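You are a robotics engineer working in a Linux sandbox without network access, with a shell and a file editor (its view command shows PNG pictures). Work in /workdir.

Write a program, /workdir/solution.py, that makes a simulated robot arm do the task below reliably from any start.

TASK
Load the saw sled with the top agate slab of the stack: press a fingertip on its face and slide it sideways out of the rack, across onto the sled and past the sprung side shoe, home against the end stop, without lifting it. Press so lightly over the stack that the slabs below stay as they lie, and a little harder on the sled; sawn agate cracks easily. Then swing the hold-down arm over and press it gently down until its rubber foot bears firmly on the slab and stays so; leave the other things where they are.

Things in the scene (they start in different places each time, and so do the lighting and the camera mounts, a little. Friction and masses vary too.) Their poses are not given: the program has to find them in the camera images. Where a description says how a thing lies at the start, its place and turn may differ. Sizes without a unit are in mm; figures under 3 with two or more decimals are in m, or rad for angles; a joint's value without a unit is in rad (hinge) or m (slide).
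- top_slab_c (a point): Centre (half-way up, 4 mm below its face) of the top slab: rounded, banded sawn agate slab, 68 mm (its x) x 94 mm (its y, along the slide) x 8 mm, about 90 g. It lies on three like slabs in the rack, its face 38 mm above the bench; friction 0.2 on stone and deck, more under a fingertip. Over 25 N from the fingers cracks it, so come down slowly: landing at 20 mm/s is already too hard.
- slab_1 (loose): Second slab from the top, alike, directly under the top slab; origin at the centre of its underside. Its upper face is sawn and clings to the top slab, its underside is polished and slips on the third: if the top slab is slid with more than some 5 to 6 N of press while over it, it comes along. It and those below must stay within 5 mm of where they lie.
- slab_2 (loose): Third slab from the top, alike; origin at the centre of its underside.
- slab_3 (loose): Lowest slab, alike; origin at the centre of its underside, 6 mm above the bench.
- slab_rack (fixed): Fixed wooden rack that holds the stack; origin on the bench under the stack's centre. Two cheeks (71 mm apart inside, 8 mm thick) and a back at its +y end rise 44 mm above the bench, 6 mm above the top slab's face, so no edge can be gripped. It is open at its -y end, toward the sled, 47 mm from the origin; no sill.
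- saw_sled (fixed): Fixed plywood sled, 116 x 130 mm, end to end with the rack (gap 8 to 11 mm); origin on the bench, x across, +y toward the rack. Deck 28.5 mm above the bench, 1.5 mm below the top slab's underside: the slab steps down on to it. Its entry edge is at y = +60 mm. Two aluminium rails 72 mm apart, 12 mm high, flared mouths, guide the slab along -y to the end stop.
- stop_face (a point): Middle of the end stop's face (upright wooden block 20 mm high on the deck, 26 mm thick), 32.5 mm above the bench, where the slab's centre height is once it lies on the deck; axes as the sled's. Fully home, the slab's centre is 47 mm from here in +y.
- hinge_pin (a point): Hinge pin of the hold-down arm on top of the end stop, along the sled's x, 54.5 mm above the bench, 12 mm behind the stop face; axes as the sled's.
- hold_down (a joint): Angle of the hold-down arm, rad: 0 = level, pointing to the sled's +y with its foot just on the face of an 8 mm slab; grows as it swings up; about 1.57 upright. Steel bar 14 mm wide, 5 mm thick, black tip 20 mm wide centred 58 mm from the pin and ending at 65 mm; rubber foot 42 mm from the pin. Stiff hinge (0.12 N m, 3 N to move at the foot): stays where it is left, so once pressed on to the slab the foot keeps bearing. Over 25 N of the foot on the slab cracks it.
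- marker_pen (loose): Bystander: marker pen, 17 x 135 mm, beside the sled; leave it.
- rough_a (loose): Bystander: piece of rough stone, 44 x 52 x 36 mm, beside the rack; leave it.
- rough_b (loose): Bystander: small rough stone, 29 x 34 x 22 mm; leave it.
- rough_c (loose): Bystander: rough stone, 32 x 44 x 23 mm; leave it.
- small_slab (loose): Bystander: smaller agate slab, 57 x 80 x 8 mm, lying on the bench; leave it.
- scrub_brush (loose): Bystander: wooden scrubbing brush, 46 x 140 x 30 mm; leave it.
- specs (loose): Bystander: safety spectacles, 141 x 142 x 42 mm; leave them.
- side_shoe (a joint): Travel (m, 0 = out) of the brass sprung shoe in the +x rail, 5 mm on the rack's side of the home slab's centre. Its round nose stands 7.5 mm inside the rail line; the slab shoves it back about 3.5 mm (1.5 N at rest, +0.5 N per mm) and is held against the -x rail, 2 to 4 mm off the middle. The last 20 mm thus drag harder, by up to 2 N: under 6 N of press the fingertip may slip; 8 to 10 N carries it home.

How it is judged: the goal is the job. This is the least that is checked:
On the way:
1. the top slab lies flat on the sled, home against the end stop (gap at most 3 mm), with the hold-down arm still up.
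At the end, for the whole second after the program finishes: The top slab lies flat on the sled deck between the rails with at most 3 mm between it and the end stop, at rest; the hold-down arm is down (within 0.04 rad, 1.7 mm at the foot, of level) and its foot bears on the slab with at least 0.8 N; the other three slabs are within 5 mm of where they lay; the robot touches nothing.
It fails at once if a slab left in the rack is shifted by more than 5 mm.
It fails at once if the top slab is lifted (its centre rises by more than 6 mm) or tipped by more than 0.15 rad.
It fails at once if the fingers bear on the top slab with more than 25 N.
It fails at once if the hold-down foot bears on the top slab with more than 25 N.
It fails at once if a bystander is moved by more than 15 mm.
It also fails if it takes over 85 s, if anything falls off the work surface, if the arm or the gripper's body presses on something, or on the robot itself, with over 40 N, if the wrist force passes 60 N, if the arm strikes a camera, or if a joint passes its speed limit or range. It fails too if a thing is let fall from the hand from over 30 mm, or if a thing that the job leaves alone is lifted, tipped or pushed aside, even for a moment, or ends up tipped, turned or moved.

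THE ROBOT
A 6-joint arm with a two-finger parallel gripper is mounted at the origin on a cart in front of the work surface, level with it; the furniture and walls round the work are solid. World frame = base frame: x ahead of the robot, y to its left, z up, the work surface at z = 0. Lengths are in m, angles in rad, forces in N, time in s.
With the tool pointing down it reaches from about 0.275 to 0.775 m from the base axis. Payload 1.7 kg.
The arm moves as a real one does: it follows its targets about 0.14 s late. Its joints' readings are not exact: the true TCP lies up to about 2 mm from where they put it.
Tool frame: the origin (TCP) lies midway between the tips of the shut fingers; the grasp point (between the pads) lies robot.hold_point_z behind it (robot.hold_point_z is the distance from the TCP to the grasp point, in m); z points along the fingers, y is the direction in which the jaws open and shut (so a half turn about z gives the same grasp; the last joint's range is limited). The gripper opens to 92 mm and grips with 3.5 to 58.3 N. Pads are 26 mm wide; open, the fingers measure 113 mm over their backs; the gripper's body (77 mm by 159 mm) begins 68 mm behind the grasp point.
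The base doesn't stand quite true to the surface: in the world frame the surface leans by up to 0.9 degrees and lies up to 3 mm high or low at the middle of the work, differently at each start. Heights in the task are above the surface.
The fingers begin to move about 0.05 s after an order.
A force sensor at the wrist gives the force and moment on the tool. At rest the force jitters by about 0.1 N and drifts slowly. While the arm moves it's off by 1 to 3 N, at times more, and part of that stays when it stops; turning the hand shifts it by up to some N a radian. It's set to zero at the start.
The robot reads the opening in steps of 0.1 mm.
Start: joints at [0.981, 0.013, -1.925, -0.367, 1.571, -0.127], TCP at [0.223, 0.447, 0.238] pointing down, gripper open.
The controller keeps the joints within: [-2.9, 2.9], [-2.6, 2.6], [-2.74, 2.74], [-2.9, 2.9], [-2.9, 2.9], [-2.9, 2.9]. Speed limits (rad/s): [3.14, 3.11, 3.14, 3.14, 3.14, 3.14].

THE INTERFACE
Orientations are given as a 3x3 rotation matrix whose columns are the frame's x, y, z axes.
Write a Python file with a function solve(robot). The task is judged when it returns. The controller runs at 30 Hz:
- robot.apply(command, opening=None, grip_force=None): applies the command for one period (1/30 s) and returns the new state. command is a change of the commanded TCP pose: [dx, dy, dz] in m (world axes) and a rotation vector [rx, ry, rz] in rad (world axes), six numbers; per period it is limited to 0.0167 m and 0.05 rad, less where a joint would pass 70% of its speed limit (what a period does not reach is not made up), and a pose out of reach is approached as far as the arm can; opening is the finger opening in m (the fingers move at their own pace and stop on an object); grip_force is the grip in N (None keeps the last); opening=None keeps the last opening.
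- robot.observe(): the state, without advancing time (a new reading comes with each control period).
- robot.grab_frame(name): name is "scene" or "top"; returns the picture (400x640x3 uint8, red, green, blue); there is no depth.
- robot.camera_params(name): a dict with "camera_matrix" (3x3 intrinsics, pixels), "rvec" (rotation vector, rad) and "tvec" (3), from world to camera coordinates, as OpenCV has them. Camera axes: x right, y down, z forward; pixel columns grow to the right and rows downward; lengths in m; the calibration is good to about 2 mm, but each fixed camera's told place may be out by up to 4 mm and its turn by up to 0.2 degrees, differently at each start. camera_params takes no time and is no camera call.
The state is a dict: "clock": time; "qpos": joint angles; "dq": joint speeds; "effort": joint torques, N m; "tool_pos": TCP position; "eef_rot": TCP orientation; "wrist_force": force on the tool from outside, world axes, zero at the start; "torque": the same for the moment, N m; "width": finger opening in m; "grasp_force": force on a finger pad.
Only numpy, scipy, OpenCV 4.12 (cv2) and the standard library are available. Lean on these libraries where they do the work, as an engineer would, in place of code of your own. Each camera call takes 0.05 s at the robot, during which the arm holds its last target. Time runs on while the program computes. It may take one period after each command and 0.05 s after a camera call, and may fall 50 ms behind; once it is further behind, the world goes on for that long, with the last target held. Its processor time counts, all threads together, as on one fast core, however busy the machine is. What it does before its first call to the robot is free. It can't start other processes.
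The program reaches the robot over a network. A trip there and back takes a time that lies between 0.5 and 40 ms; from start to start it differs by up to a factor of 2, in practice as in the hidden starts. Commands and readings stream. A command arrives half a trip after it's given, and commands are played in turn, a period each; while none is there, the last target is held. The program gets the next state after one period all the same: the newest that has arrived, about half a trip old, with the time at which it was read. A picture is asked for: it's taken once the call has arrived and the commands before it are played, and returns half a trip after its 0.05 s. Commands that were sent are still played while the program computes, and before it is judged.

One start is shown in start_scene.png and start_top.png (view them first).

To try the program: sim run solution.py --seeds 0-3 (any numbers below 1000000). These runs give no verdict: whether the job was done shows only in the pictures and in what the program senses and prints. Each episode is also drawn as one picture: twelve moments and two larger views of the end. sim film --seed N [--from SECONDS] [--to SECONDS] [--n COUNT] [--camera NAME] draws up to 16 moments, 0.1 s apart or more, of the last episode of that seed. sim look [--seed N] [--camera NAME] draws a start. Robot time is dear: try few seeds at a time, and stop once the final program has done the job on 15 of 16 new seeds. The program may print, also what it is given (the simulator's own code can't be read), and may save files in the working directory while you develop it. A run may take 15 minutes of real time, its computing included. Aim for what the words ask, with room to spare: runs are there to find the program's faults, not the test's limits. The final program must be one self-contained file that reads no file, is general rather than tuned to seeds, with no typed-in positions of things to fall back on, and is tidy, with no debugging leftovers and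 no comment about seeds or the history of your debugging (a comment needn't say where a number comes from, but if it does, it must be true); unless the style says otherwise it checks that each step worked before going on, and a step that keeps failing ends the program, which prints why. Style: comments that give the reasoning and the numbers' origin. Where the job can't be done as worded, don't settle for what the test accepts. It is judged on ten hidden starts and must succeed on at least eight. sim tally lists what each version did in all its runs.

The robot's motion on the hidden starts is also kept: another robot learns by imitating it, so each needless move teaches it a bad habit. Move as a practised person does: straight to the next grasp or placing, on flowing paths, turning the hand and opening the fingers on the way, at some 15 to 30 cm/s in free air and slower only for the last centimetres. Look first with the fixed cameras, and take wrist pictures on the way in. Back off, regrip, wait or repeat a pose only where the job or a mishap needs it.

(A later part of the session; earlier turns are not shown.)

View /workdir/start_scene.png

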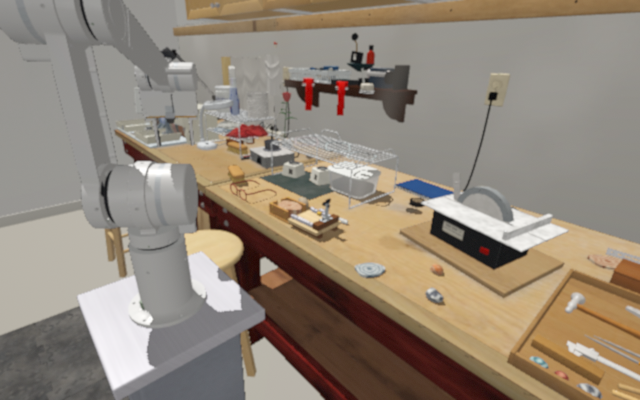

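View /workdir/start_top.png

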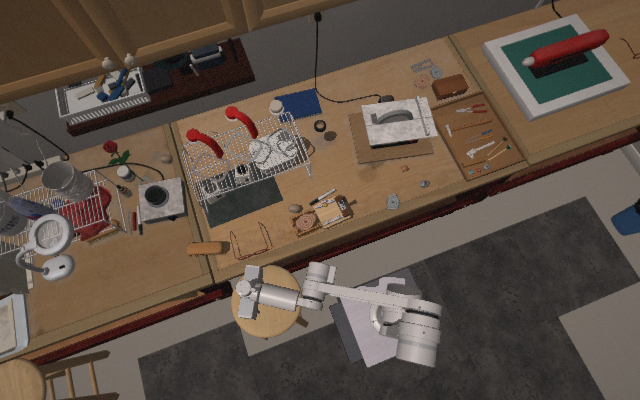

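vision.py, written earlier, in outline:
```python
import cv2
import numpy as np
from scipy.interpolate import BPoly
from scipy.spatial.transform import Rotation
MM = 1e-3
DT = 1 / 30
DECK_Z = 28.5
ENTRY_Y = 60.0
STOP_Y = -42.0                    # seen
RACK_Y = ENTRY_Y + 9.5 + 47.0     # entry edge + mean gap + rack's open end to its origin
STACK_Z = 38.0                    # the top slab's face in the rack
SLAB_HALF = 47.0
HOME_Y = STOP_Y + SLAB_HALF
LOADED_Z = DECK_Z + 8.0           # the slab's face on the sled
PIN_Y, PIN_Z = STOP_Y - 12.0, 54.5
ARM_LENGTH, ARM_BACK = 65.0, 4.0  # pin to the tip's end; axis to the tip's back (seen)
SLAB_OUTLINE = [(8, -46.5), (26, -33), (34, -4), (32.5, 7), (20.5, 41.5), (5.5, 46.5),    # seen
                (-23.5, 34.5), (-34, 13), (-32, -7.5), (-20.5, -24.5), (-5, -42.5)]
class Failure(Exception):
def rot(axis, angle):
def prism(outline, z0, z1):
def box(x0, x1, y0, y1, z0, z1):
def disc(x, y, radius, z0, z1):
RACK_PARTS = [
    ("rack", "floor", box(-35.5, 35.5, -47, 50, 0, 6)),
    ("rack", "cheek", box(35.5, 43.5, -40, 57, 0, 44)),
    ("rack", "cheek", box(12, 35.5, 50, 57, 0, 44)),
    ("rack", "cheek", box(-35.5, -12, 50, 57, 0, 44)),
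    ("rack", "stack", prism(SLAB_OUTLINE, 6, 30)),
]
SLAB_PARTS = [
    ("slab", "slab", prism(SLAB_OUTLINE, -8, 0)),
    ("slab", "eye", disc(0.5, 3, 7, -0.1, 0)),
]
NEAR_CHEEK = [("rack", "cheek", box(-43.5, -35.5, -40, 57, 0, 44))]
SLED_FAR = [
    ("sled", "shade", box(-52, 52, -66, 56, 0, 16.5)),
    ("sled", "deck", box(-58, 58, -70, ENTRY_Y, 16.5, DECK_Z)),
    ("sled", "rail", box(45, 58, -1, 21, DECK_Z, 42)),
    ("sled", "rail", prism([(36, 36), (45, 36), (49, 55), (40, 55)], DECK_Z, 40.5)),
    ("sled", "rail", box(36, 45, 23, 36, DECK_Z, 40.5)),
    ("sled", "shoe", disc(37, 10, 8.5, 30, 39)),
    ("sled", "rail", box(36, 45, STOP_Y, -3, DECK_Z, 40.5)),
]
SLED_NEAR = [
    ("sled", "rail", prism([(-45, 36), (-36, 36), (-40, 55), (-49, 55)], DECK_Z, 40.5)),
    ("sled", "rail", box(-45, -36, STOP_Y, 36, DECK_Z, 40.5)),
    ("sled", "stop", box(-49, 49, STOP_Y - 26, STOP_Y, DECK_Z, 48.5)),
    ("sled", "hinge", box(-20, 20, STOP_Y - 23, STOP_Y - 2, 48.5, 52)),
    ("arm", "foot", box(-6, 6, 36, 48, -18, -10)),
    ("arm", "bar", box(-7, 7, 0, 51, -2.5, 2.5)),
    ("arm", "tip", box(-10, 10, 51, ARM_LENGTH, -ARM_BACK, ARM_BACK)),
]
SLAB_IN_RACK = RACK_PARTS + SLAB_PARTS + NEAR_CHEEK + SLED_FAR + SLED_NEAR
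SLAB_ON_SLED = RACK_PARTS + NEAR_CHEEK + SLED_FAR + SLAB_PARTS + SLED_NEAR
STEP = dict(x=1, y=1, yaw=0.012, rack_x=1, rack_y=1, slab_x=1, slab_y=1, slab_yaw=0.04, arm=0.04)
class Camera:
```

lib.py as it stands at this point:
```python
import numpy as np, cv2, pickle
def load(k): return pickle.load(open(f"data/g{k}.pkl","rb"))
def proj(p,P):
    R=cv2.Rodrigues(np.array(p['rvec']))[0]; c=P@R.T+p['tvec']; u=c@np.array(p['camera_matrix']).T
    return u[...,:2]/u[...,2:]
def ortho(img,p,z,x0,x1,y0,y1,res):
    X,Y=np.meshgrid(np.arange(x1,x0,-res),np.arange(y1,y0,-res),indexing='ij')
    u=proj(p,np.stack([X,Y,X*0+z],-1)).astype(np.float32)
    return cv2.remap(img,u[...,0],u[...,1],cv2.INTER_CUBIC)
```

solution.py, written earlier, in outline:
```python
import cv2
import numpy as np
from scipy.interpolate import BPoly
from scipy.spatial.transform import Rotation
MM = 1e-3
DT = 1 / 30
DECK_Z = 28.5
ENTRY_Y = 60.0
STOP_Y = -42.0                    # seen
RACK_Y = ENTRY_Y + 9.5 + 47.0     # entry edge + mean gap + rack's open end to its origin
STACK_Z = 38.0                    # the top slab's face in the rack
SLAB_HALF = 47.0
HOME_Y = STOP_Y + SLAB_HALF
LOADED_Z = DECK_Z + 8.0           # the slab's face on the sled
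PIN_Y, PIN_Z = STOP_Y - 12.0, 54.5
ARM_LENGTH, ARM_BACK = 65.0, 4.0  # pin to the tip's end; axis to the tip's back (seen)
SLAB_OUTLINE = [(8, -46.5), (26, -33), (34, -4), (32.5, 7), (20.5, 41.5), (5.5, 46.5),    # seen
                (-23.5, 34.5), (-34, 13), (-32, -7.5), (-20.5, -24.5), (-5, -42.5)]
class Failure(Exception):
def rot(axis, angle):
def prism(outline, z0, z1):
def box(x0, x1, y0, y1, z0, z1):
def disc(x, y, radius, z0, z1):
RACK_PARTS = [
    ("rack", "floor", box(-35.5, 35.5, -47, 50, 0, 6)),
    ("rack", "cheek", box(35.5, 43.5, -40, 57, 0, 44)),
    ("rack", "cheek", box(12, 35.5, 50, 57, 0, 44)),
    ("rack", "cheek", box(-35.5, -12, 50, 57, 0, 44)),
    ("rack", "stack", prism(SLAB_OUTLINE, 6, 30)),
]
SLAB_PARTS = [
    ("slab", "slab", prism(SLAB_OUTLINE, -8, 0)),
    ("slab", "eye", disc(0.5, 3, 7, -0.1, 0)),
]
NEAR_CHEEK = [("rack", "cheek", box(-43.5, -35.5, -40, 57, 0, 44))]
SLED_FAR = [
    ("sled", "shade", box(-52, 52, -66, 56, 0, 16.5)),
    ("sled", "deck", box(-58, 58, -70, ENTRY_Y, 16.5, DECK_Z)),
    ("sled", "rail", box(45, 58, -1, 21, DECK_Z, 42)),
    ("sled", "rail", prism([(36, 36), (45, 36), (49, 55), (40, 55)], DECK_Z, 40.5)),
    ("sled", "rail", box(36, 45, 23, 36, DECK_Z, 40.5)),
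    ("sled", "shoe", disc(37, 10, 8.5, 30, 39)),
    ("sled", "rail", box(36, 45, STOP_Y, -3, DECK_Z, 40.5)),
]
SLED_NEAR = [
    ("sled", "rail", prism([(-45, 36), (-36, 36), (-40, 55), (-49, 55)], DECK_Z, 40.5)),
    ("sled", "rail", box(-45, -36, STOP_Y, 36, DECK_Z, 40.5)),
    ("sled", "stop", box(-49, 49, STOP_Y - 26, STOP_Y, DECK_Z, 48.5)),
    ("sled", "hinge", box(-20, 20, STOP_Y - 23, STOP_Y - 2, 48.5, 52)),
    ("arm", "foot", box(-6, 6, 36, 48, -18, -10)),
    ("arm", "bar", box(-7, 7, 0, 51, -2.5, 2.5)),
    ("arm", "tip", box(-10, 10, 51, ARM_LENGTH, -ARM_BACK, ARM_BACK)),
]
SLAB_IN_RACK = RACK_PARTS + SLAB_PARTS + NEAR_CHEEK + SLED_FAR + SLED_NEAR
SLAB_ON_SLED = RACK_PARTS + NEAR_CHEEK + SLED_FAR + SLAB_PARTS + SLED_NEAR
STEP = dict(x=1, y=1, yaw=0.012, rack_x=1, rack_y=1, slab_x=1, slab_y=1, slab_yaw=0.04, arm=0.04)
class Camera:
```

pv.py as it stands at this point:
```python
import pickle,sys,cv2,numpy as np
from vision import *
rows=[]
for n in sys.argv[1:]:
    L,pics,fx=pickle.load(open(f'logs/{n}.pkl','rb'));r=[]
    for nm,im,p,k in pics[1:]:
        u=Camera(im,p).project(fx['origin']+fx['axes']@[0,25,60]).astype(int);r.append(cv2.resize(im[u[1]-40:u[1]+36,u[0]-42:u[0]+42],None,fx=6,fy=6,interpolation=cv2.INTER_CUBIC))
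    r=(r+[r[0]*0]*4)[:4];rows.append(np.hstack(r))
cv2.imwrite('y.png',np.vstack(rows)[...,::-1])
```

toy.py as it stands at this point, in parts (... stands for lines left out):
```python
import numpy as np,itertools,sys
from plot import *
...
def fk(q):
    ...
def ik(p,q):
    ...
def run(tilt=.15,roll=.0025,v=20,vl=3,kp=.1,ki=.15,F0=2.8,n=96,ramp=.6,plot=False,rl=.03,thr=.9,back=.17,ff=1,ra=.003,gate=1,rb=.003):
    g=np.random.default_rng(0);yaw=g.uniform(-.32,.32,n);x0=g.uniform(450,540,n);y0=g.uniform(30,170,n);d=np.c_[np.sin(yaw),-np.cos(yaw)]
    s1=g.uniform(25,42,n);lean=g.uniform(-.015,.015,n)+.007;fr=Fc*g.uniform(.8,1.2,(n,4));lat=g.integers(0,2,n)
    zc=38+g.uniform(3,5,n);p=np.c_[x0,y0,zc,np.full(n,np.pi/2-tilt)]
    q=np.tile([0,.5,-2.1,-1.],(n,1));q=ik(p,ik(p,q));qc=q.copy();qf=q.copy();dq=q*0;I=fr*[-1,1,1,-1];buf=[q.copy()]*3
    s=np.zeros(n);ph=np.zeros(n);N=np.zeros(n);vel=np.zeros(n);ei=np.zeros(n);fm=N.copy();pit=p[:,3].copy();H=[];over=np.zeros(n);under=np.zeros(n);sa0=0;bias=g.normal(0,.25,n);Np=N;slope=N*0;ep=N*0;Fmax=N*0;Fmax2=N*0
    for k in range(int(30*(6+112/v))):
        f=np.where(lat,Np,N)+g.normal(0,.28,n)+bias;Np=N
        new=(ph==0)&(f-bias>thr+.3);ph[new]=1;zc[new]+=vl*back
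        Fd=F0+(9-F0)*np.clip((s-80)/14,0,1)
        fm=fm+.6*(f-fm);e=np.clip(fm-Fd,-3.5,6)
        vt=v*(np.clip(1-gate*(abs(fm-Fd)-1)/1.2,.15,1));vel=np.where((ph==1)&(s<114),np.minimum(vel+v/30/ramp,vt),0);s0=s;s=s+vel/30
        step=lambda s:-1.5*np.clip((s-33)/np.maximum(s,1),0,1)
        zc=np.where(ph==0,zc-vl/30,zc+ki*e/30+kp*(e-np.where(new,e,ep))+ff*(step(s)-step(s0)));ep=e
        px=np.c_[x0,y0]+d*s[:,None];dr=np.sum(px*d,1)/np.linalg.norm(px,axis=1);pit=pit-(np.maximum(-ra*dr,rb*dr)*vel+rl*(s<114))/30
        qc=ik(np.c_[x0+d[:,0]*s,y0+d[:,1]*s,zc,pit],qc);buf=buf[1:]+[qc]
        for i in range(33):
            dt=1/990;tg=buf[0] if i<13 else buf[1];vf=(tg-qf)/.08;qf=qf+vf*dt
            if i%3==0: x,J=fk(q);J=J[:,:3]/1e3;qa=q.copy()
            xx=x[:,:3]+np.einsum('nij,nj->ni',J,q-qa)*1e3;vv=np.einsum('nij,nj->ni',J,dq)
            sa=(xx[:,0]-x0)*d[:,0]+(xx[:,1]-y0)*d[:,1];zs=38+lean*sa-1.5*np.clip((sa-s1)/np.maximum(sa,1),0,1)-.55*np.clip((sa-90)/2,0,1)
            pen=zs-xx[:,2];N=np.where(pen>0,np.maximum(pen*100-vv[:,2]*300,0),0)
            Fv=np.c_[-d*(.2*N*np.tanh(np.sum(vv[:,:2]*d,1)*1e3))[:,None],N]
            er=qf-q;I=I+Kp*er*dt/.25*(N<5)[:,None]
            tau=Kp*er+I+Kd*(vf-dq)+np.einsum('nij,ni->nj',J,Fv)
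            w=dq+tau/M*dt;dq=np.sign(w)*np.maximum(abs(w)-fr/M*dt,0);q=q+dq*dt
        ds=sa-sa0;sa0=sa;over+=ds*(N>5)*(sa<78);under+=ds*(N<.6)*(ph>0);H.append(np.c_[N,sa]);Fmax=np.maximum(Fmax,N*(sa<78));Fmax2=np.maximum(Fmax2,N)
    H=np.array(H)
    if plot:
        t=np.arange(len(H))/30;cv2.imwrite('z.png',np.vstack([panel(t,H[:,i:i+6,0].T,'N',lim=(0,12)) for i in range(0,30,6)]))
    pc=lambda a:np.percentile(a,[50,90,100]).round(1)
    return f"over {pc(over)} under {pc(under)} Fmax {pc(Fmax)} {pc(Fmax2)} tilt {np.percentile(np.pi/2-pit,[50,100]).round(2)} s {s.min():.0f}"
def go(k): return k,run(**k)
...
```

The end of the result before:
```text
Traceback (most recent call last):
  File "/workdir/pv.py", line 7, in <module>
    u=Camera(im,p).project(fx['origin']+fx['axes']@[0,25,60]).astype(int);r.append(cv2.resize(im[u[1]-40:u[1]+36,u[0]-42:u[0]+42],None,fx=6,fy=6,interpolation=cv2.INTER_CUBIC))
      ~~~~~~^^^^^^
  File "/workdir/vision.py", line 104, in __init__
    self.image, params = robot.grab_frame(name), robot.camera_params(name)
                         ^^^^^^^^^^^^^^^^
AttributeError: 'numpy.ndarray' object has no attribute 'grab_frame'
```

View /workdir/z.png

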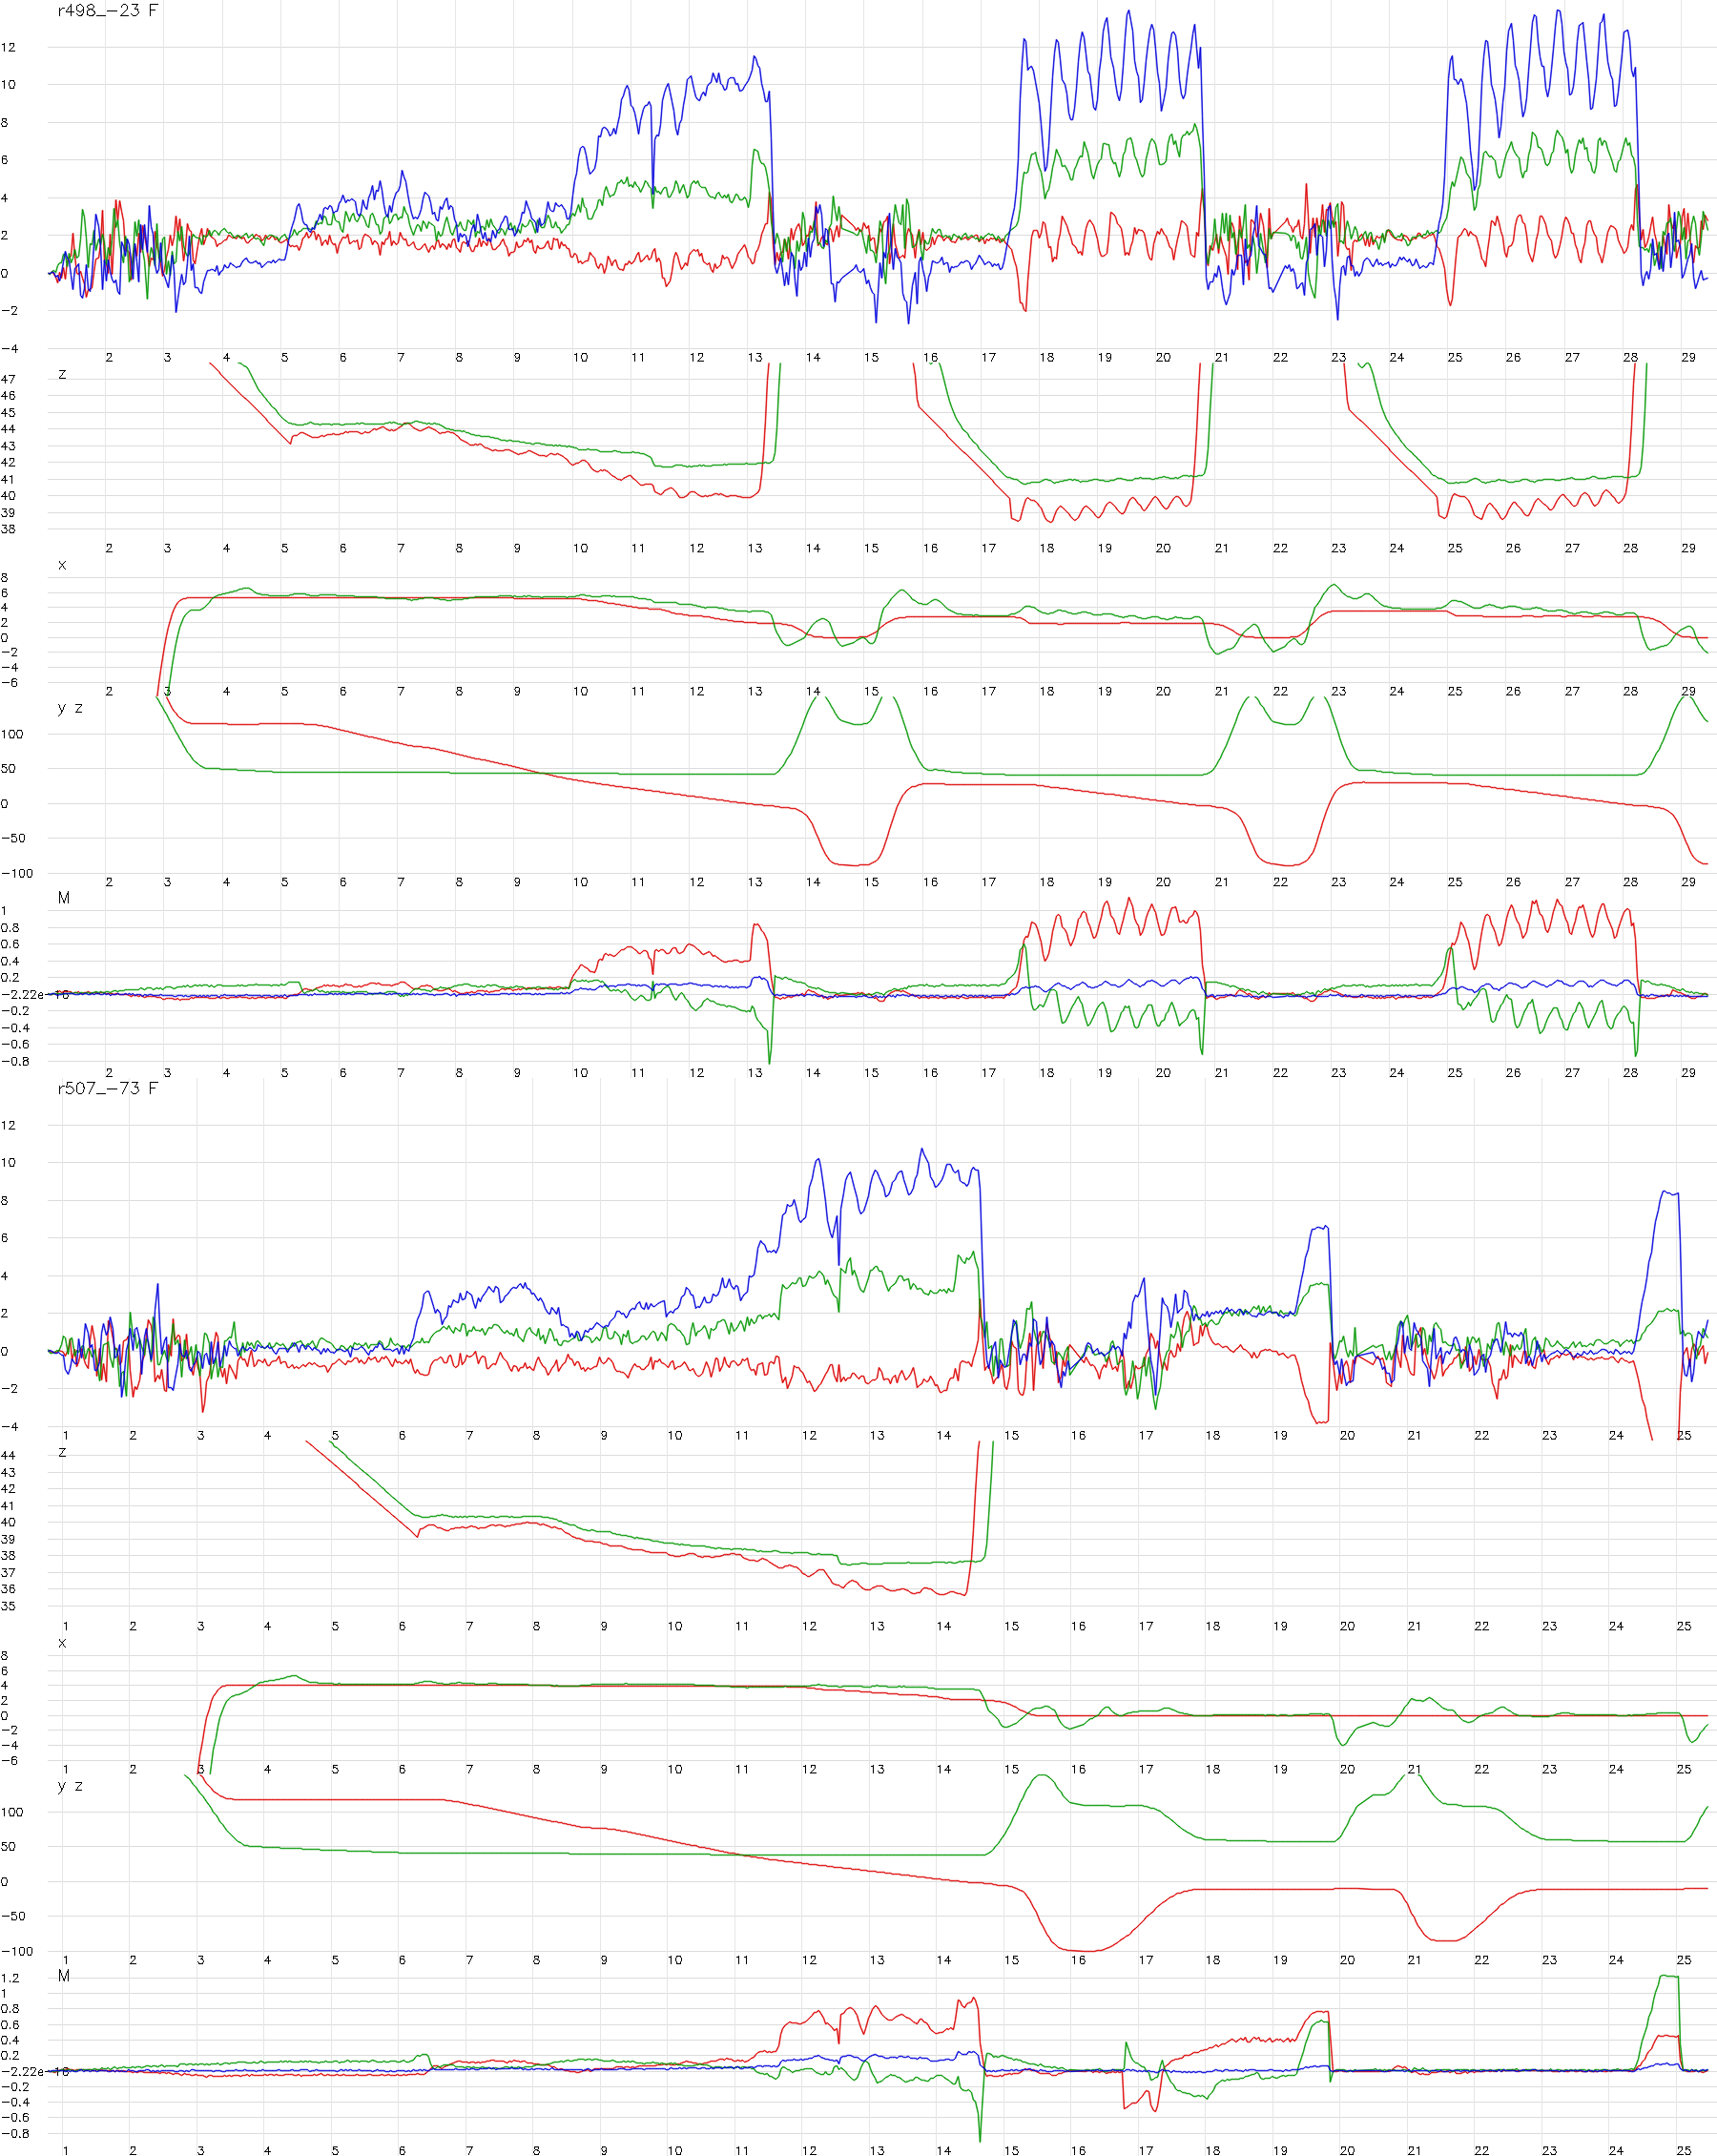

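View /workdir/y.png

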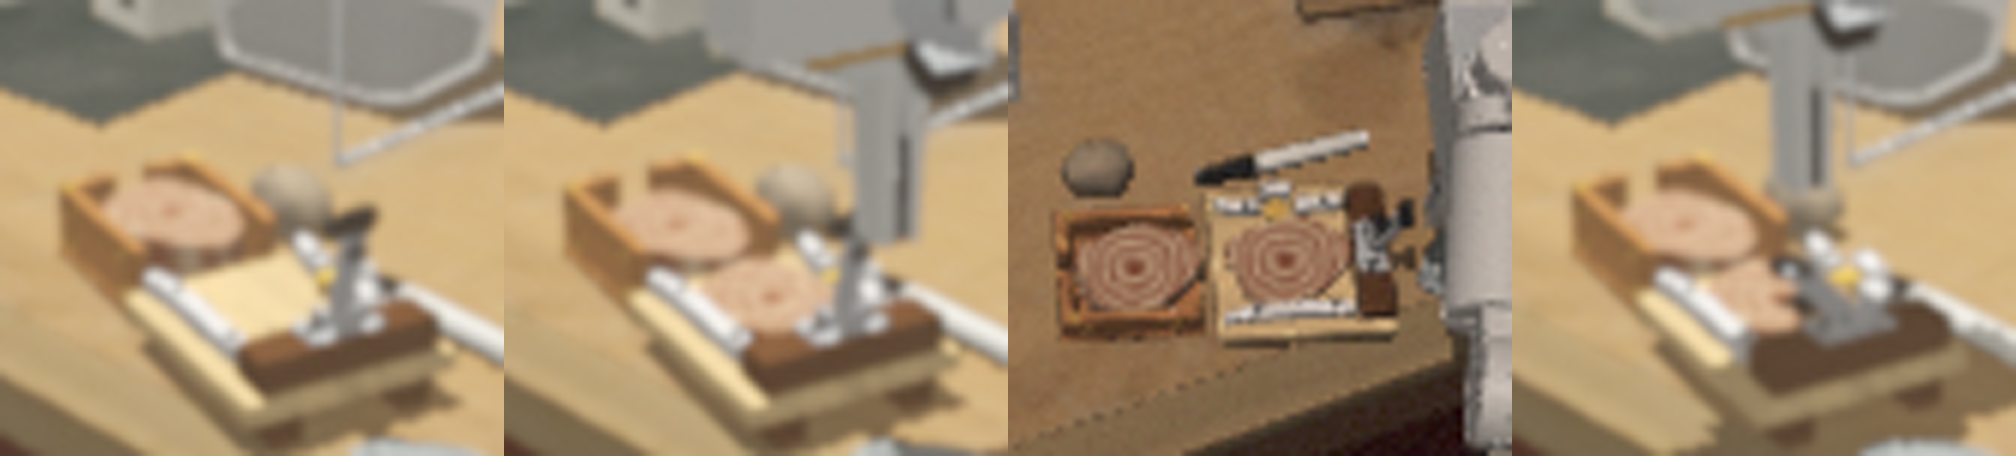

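```bash
cd /workdir; sed -i 's/^from vision import \*/from lib import proj/; s/Camera(im,p).project(fx\[.origin.\]+fx\[.axes.\]@\[0,25,60\])/proj(p,(fx["origin"]+fx["axes"]@[0,25,60])\/1e3)/; s/in pics\[1:\]/in pics/' pv.py; python3 pv.py r498_-23 r507_-73 r497_16 r505_-7
```

View /workdir/y.png

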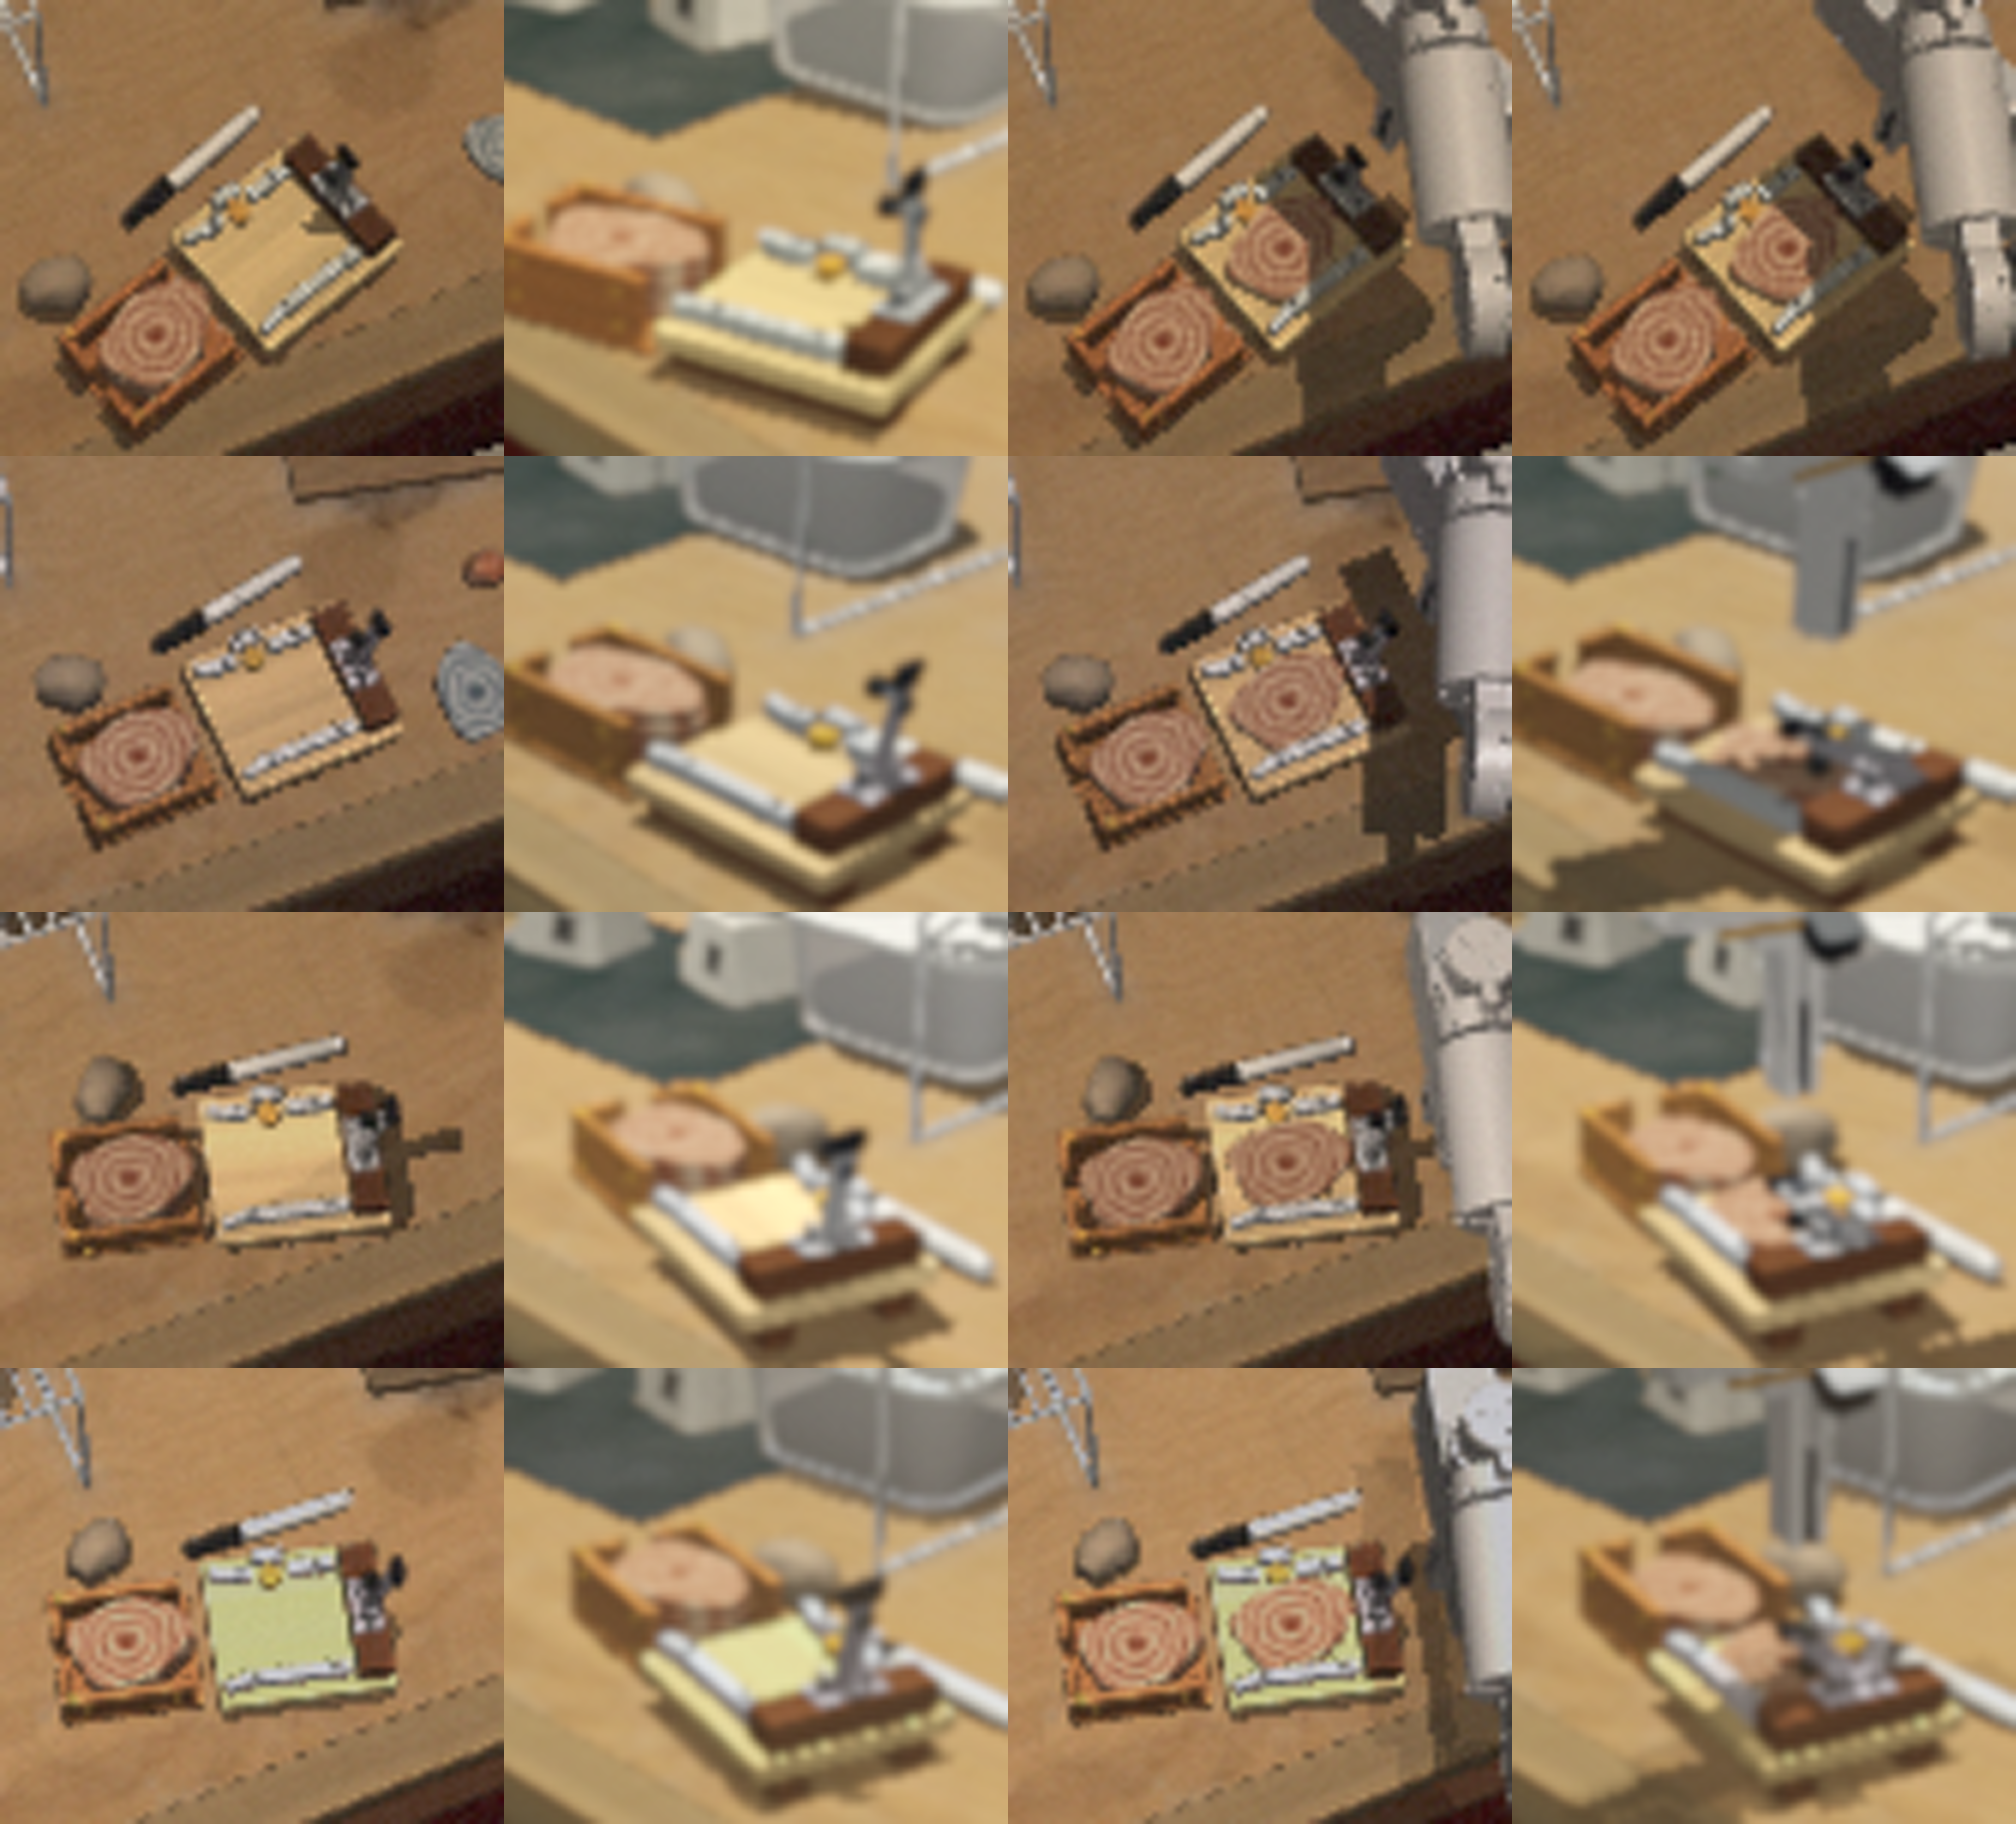

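```bash
cd /workdir; python3 - <<'E'
import pickle,glob,numpy as np
np.set_printoptions(precision=2,suppress=True,linewidth=200)
for n in sorted(glob.glob('logs/r*.pkl')):
    L,p,fx=pickle.load(open(n,'rb'));t=L[:,0]
    i0=np.argmax(L[:,7]<52);i1=i0+np.argmax(L[i0:,7]>55);S=L[i0:i1];y0=S[0,3];tr=y0-S[:,6];m=tr>2
    roll=np.arcsin(S[:,-3]);z=S[:,7]-7*np.sin(roll)
    k=np.argmax(L[:,3]<200);lag=t[np.argmax(L[:,6]<200)]-t[k];lag=np.median((L[k-5:k+5,6]-L[k-5:k+5,3])/-np.gradient(L[k-5:k+5,3],t[k-5:k+5]))
    zz=np.interp(np.arange(5,110,8),tr[m],z[m]);print(n,round(lag,3),roll[-8].round(2),zz-zz[0])
    j=i1+np.argmin(L[i1:i1+80,3]);M=L[j:,11]-L[j,11];c=j+np.argmax(M<-.2);print('   arm seen',fx.get('arm0'),'felt',np.arccos((L[c,6]+13+4+54)/65), 'level z',(L[c:,7].min()-z[-12]).round(2))
s=open('toy.py').read()
s=s.replace("rb=.003)","rb=.003,beta=0,al=.6,kp2=.1)").replace("lat=g.integers(0,2,n)","lat=g.integers(0,3,n);Npp=np.zeros(n);zm=[np.zeros(n)]*4")
s=s.replace("f=np.where(lat,Np,N)+g.normal(0,.28,n)+bias;Np=N","f=np.choose(lat,[N,Np,Npp])+g.normal(0,.28,n)+bias;Npp=Np;Np=N;zm=[fk(q)[0][:,2]+g.normal(0,.02,n)]+zm[:3];dzm=np.choose(lat,zm[:3])-np.choose(lat,zm[1:])")
s=s.replace("+ff*(step(s)-step(s0))","+ff*(step(s)-step(s0))+beta*dzm*(s>2)").replace("fm+.6*","fm+al*").replace("lean=g.uniform(-.015,.015,n)+.007","lean=g.uniform(-.015,.015,n)")
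s=s.replace("np.clip(1-gate*(abs(fm-Fd)-1)/1.2,.15,1)","np.interp(fm/Fd,[.2,.5,1.4,1.75],[0,1,1,0])").replace("s1=g.uniform(25,42,n)","s1=g.uniform(28,42,n)")
s=s.replace("under+=ds*(N<.6)*(ph>0)","under+=ds*(N<1)*(ph>0)").replace("(N>5)*(sa<78)","(N>4.3)*(sa<78)")
open('toy.py','w').write(s)
E
python3 -c "
from toy import *
from multiprocessing import Pool
b=dict(tilt=.15,rl=.012,ra=.002,rb=.002,v=20,F0=2.7,vl=3.5,back=.14,n=192)
ks=[dict(kp=kp,ki=ki,ff=ff,beta=be) for kp,ki in((.2,.5),(.13,.45),(.13,.3)) for ff,be in((1,0),(.5,0),(0,.5),(0,.8),(.4,.5))]+[dict(kp=.13,ki=.35,ff=0,beta=.6,al=al,v=v) for al in(.4,1) for v in(15,20)]
for k,(_,r) in zip(ks,Pool(4).map(go,[{**b,**k} for k in ks])): print(k,r)
"
```

```text
logs/r480_-61.pkl 0.172 0.34 [ 0.   -0.06 -0.09 -0.18 -0.62 -1.16 -1.5  -1.75 -1.94 -2.19 -2.44 -2.81 -3.63 -3.67]
   arm seen None felt 1.8468845545858685 level z 20.66
logs/r497_16.pkl 0.18 0.35 [ 0.   -0.1  -0.16 -0.2  -0.41 -0.91 -1.34 -1.68 -1.99 -2.16 -2.4  -2.99 -3.84 -3.9 ]
   arm seen 1.8945456243915615 felt 1.8810249287410028 level z 20.76
logs/r498_-23.pkl 0.178 0.31 [ 0.   -0.01 -0.05 -0.12 -0.2  -0.65 -1.02 -1.35 -1.54 -1.74 -2.07 -2.32 -3.18 -3.27]
   arm seen 1.6846864184489596 felt 1.7714580633509744 level z 0.92
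logs/r505_-7.pkl 0.18 0.36 [ 0.    0.1   0.1   0.06 -0.38 -0.78 -1.09 -1.27 -1.39 -1.42 -1.49 -1.78 -2.25 -2.29]
   arm seen 1.8079528802363456 felt 1.8466201212962523 level z 20.62
logs/r507_-73.pkl 0.186 0.3 [ 0.   -0.05 -0.11 -0.13 -0.65 -1.32 -1.64 -1.92 -2.09 -2.32 -2.51 -2.74 -3.4  -3.43]
   arm seen 1.8633706855238423 felt 1.7307552573908689 level z 20.98
{'kp': 0.2, 'ki': 0.5, 'ff': 1, 'beta': 0} over [ 0.   0.4 13.7] under [0.  0.2 7.6] Fmax [3.6 4.3 5.6] [ 9.2 12.5 15. ] tilt [0.27 0.36] s 114
{'kp': 0.2, 'ki': 0.5, 'ff': 0.5, 'beta': 0} over [ 0.   0.  12.8] under [ 0.   0.3 11.9] Fmax [3.4 4.2 5.3] [ 9.2  9.8 14.8] tilt [0.27 0.36] s 114
{'kp': 0.2, 'ki': 0.5, 'ff': 0, 'beta': 0.5} over [0.  0.  8.6] under [ 0.   0.3 13.2] Fmax [3.4 4.2 5.2] [ 9.3 13.1 15.1] tilt [0.27 0.36] s 114
{'kp': 0.2, 'ki': 0.5, 'ff': 0, 'beta': 0.8} over [0.  0.  8.5] under [ 0.   0.2 12.3] Fmax [3.5 4.2 5.2] [ 9.4 13.5 15.1] tilt [0.27 0.36] s 114
{'kp': 0.2, 'ki': 0.5, 'ff': 0.4, 'beta': 0.5} over [0.  0.  8.6] under [0.  0.2 7. ] Fmax [3.5 4.2 5.2] [ 9.3 13.3 15.2] tilt [0.27 0.36] s 114
{'kp': 0.13, 'ki': 0.45, 'ff': 1, 'beta': 0} over [ 0.   0.7 15.7] under [ 0.   0.2 17.2] Fmax [3.6 4.3 5.7] [ 9.1  9.5 14.7] tilt [0.28 0.36] s 114
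{'kp': 0.13, 'ki': 0.45, 'ff': 0.5, 'beta': 0} over [ 0.   0.7 14. ] under [ 0.   2.3 13.2] Fmax [3.6 4.4 5.4] [ 9.1  9.5 14.6] tilt [0.28 0.36] s 114
{'kp': 0.13, 'ki': 0.45, 'ff': 0, 'beta': 0.5} over [ 0.   1.1 14.1] under [ 0.   0.4 19.6] Fmax [3.6 4.4 5.4] [ 9.2  9.8 15.3] tilt [0.28 0.36] s 114
{'kp': 0.13, 'ki': 0.45, 'ff': 0, 'beta': 0.8} over [ 0.   0.  13.6] under [ 0.   0.2 13.6] Fmax [3.6 4.3 5.3] [ 9.3 13.3 15.2] tilt [0.27 0.36] s 114
{'kp': 0.13, 'ki': 0.45, 'ff': 0.4, 'beta': 0.5} over [ 0.   0.1 13.9] under [ 0.   0.2 10.9] Fmax [3.6 4.3 5.2] [ 9.2 10.2 15.3] tilt [0.27 0.36] s 114
{'kp': 0.13, 'ki': 0.3, 'ff': 1, 'beta': 0} over [ 0.   4.7 25.6] under [ 0.   0.4 17.2] Fmax [3.7 4.6 5.7] [9.  9.4 9.9] tilt [0.28 0.36] s 114
{'kp': 0.13, 'ki': 0.3, 'ff': 0.5, 'beta': 0} over [ 0.  3. 19.] under [ 0.   4.5 22.4] Fmax [3.6 4.5 6. ] [9.  9.4 9.7] tilt [0.28 0.36] s 96
{'kp': 0.13, 'ki': 0.3, 'ff': 0, 'beta': 0.5} over [ 0.   2.6 16.5] under [ 0.   3.  21.2] Fmax [3.6 4.6 5.8] [ 9.   9.4 10. ] tilt [0.28 0.36] s 86
{'kp': 0.13, 'ki': 0.3, 'ff': 0, 'beta': 0.8} over [ 0.   1.3 14.2] under [ 0.   0.4 13. ] Fmax [3.6 4.4 5.2] [ 9.1  9.6 10.3] tilt [0.28 0.36] s 114
{'kp': 0.13, 'ki': 0.3, 'ff': 0.4, 'beta': 0.5} over [ 0.   1.9 15.5] under [ 0.   0.3 16.7] Fmax [3.6 4.4 5.3] [ 9.1  9.5 10.1] tilt [0.28 0.36] s 114
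{'kp': 0.13, 'ki': 0.35, 'ff': 0, 'beta': 0.6, 'al': 0.4, 'v': 15} over [0.  0.  8.1] under [ 0.   0.3 15.3] Fmax [3.5 4.1 5.4] [ 9.1  9.6 15.3] tilt [0.3  0.38] s 114
{'kp': 0.13, 'ki': 0.35, 'ff': 0, 'beta': 0.6, 'al': 0.4, 'v': 20} over [ 0.   2.9 14.6] under [ 0.   0.7 19.9] Fmax [3.6 4.4 5.4] [ 9.1  9.5 11.9] tilt [0.28 0.36] s 114
{'kp': 0.13, 'ki': 0.35, 'ff': 0, 'beta': 0.6, 'al': 1, 'v': 15} over [0.  0.  8.2] under [ 0.   0.2 15.5] Fmax [3.6 4.1 4.9] [ 9.2 10.  15. ] tilt [0.3  0.38] s 114
{'kp': 0.13, 'ki': 0.35, 'ff': 0, 'beta': 0.6, 'al': 1, 'v': 20} over [ 0.   0.7 15.1] under [ 0.   0.5 12.4] Fmax [3.7 4.4 5.5] [ 9.1  9.6 14.8] tilt [0.28 0.36] s 114
```

```bash
cd /workdir; python3 - <<'E'
s=open('toy.py').read()
s=s.replace("    pc=lambda","    if plot:\n        w=np.argsort(-over-under)[:6];print(np.c_[x0,y0,yaw-np.arctan2(y0,x0),lean*100,bias,lat,over,under][w].round(2));cv2.imwrite('z.png',np.vstack([panel(t,H[:,i,0],'N',lim=(0,8),h=160) for i in w]))\n    pc=lambda")
open('toy.py','w').write(s)
E
python3 -c "
from toy import *
np.set_printoptions(suppress=True)
from multiprocessing import Pool
b=dict(tilt=.15,rl=.012,ra=.002,rb=.002,v=18,F0=2.7,vl=3.5,back=.14,n=192,kp=.14,ki=.45,ff=0,beta=.7,al=.8)
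run(**b,plot=True)
ks=[{},dict(ra=.003),dict(rb=.003),dict(tilt=.2),dict(rl=.016),dict(ra=.003,tilt=.2),dict(F0=2.5),dict(ra=.0035,F0=2.5)]
for k,(_,r) in zip(ks,Pool(4).map(go,[{**b,**k} for k in ks])): print(k,r)
"
```

```text
[[524.14  72.45   0.14  -0.27   0.51   1.     0.    16.69]
 [534.93  50.02   0.2    0.15  -0.31   2.    10.47   0.  ]
 [478.62  61.71   0.12  -1.27   0.21   1.     0.     9.77]
 [539.73  41.39   0.2    0.23   0.44   2.     0.     7.09]
 [476.45  71.17   0.16  -0.01  -0.26   2.     6.89   0.  ]
 [495.    58.3    0.12  -0.69   0.19   2.     0.     4.67]]
{} over [ 0.   0.  10.5] under [ 0.   0.2 16.7] Fmax [3.6 4.2 5.1] [ 9.3 13.6 15.7] tilt [0.28 0.37] s 114
{'ra': 0.003} over [ 0.   0.  10.5] under [ 0.   0.2 16.7] Fmax [3.6 4.2 5.1] [ 9.3 14.1 16.6] tilt [0.29 0.42] s 114
{'rb': 0.003} over [0.  0.  8.3] under [0.  0.2 9.4] Fmax [3.5 4.  5. ] [ 9.3 13.6 15.7] tilt [0.29 0.37] s 114
{'tilt': 0.2} over [0.  0.  8.1] under [0.  0.1 9. ] Fmax [3.6 4.2 5.1] [ 9.3 14.4 16.3] tilt [0.33 0.42] s 114
{'rl': 0.016} over [0.  0.  8.9] under [ 0.   0.2 10. ] Fmax [3.5 4.  5.4] [ 9.4 14.1 16.1] tilt [0.31 0.4 ] s 114
{'ra': 0.003, 'tilt': 0.2} over [0.  0.  8.1] under [0.  0.1 9. ] Fmax [3.6 4.2 5.1] [ 9.3 15.1 17. ] tilt [0.34 0.47] s 114
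{'F0': 2.5} over [0.  0.  7.4] under [ 0.   0.2 20.8] Fmax [3.4 4.  5.1] [ 9.3 13.5 15.3] tilt [0.28 0.37] s 114
{'ra': 0.0035, 'F0': 2.5} over [0.  0.  7.4] under [ 0.   0.2 20.8] Fmax [3.4 4.  5.1] [ 9.3 14.5 16.6] tilt [0.29 0.45] s 114
```

```bash
cd /workdir; python3 -c "
from toy import *
np.set_printoptions(suppress=True)
from multiprocessing import Pool
b=dict(tilt=.15,rl=.012,ra=.002,rb=.004,v=18,F0=2.6,vl=3.5,back=.14,n=384,kp=.14,ki=.45,ff=0,beta=.7,al=.8)
run(**b,plot=True)
ks=[{},dict(rb=.005),dict(rb=.0035),dict(ra=.0015),dict(beta=.5),dict(rl=.01),dict(beta=.4,ki=.4),dict(ra=.003)]
for k,(_,r) in zip(ks,Pool(4).map(go,[{**b,**k} for k in ks])): print(k,r)
"
cat > ch.py <<'E'
from solution import *
import pickle,glob
np.set_printoptions(precision=2,suppress=True)
class Rb:
    def __init__(s,d):s.d=d
    def grab_frame(s,n):return s.d[n]
    def camera_params(s,n):return s.d[n+'_p']
ims=[]
for n in sorted(glob.glob('logs/r*.pkl')):
    L,p,fx=pickle.load(open(n,'rb'));r=Rb(dict(top=p[0][1],scene=p[1][1],top_p=p[0][2],scene_p=p[1][2]));f=Fixture(r)
    r.d['top']=[q for q in p[2:] if q[0]=='top'][0][1]
    c=Camera(r,'top');im=c.image.astype(np.float32)+1;c.image=np.clip(128+400*(im/im.mean(2,keepdims=True)-1)/2,0,255)
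    v=ModelView(c,SLAB_ON_SLED,{**f.from_top,'slab_x':-2,'slab_z':LOADED_Z});sc=[]
    for y in np.arange(HOME_Y,RACK_Y,12): v.pose['slab_y']=y;v.fit_colours();sc.append(v.explained)
    out=[]
    for y0 in(0,5,11):
        v.pose.update(slab_y=y0,slab_x=-2,slab_yaw=0);v.refine(['slab_x','slab_y','slab_yaw'],4);out.append(v.pose['slab_y'])
    print(n,np.array(sc),np.array(out),v.pose['slab_x'].round(1),v.pose['slab_yaw'].round(2),round(f.look_at_slab()+HOME_Y,1));ims.append(cv2.resize(v.patch,(400,400)))
cv2.imwrite('y.png',np.hstack(ims)[...,::-1].astype(np.uint8))
E
OMP_NUM_THREADS=1 python3 ch.py
```

View /workdir/y.png

```text
[[456.76  30.03   0.21  -0.75   0.59   0.     0.     8.61]
 [476.35  42.69   0.12  -0.39   0.57   2.     0.     7.76]
 [453.1   46.67   0.1   -0.9    0.47   2.     0.     7.11]
 [474.94  56.22   0.17  -1.19   0.27   2.     0.     6.32]
 [464.75  67.3    0.15   0.79   0.26   1.     0.     6.01]
 [519.98  83.13   0.12  -0.17   0.43   2.     0.     4.62]]
{} over [0.  0.  2.9] under [0.  0.2 8.6] Fmax [3.4 3.9 4.7] [ 9.3 13.4 15.7] tilt [0.3 0.4] s 114
{'rb': 0.005} over [0.  0.  1.1] under [0.  0.1 9.6] Fmax [3.4 3.9 4.7] [ 9.3 13.4 15.7] tilt [0.3  0.43] s 114
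{'rb': 0.0035} over [0.  0.  5.8] under [0.  0.2 9.8] Fmax [3.4 3.9 5. ] [ 9.3 13.4 15.7] tilt [0.3 0.4] s 114
{'ra': 0.0015} over [0.  0.  2.9] under [0.  0.2 8.6] Fmax [3.4 4.  4.7] [ 9.3 13.  15.4] tilt [0.29 0.4 ] s 114
{'beta': 0.5} over [0.  0.  4.7] under [ 0.   0.3 14.9] Fmax [3.4 3.9 5.1] [ 9.2 13.  15.8] tilt [0.3  0.42] s 114
{'rl': 0.01} over [0.  0.  4.7] under [0.  0.2 9. ] Fmax [3.4 4.1 5.1] [ 9.3 13.  15.6] tilt [0.28 0.38] s 114
{'beta': 0.4, 'ki': 0.4} over [0.  0.  6.3] under [ 0.   1.  14.7] Fmax [3.4 4.  5. ] [ 9.2  9.7 15.7] tilt [0.3  0.42] s 114
{'ra': 0.003} over [0.  0.  2.9] under [0.  0.2 8.6] Fmax [3.4 3.9 4.6] [ 9.3 13.9 16.7] tilt [0.31 0.41] s 114
logs/r480_-61.pkl [0.96 0.95 0.94 0.94 0.93 0.93 0.92 0.93 0.93 0.94] [4.35 4.23 4.25] -1.6 -0.01 3.5
logs/r497_16.pkl [0.95 0.94 0.93 0.93 0.92 0.92 0.92 0.92 0.93 0.93] [4.63 4.81 4.78] -4.0 -0.03 3.5
logs/r498_-23.pkl [0.95 0.93 0.92 0.92 0.91 0.91 0.91 0.91 0.91 0.92] [2.72 2.88 3.09] -1.7 -0.01 27.1
logs/r505_-7.pkl [0.96 0.93 0.91 0.9  0.9  0.89 0.89 0.89 0.9  0.9 ] [2.98 2.8  2.83] -1.1 0.1 2.9
logs/r507_-73.pkl [0.94 0.93 0.93 0.92 0.92 0.91 0.91 0.91 0.92 0.93] [3.15 3.26 3.09] -1.0 0.11 3.1
```

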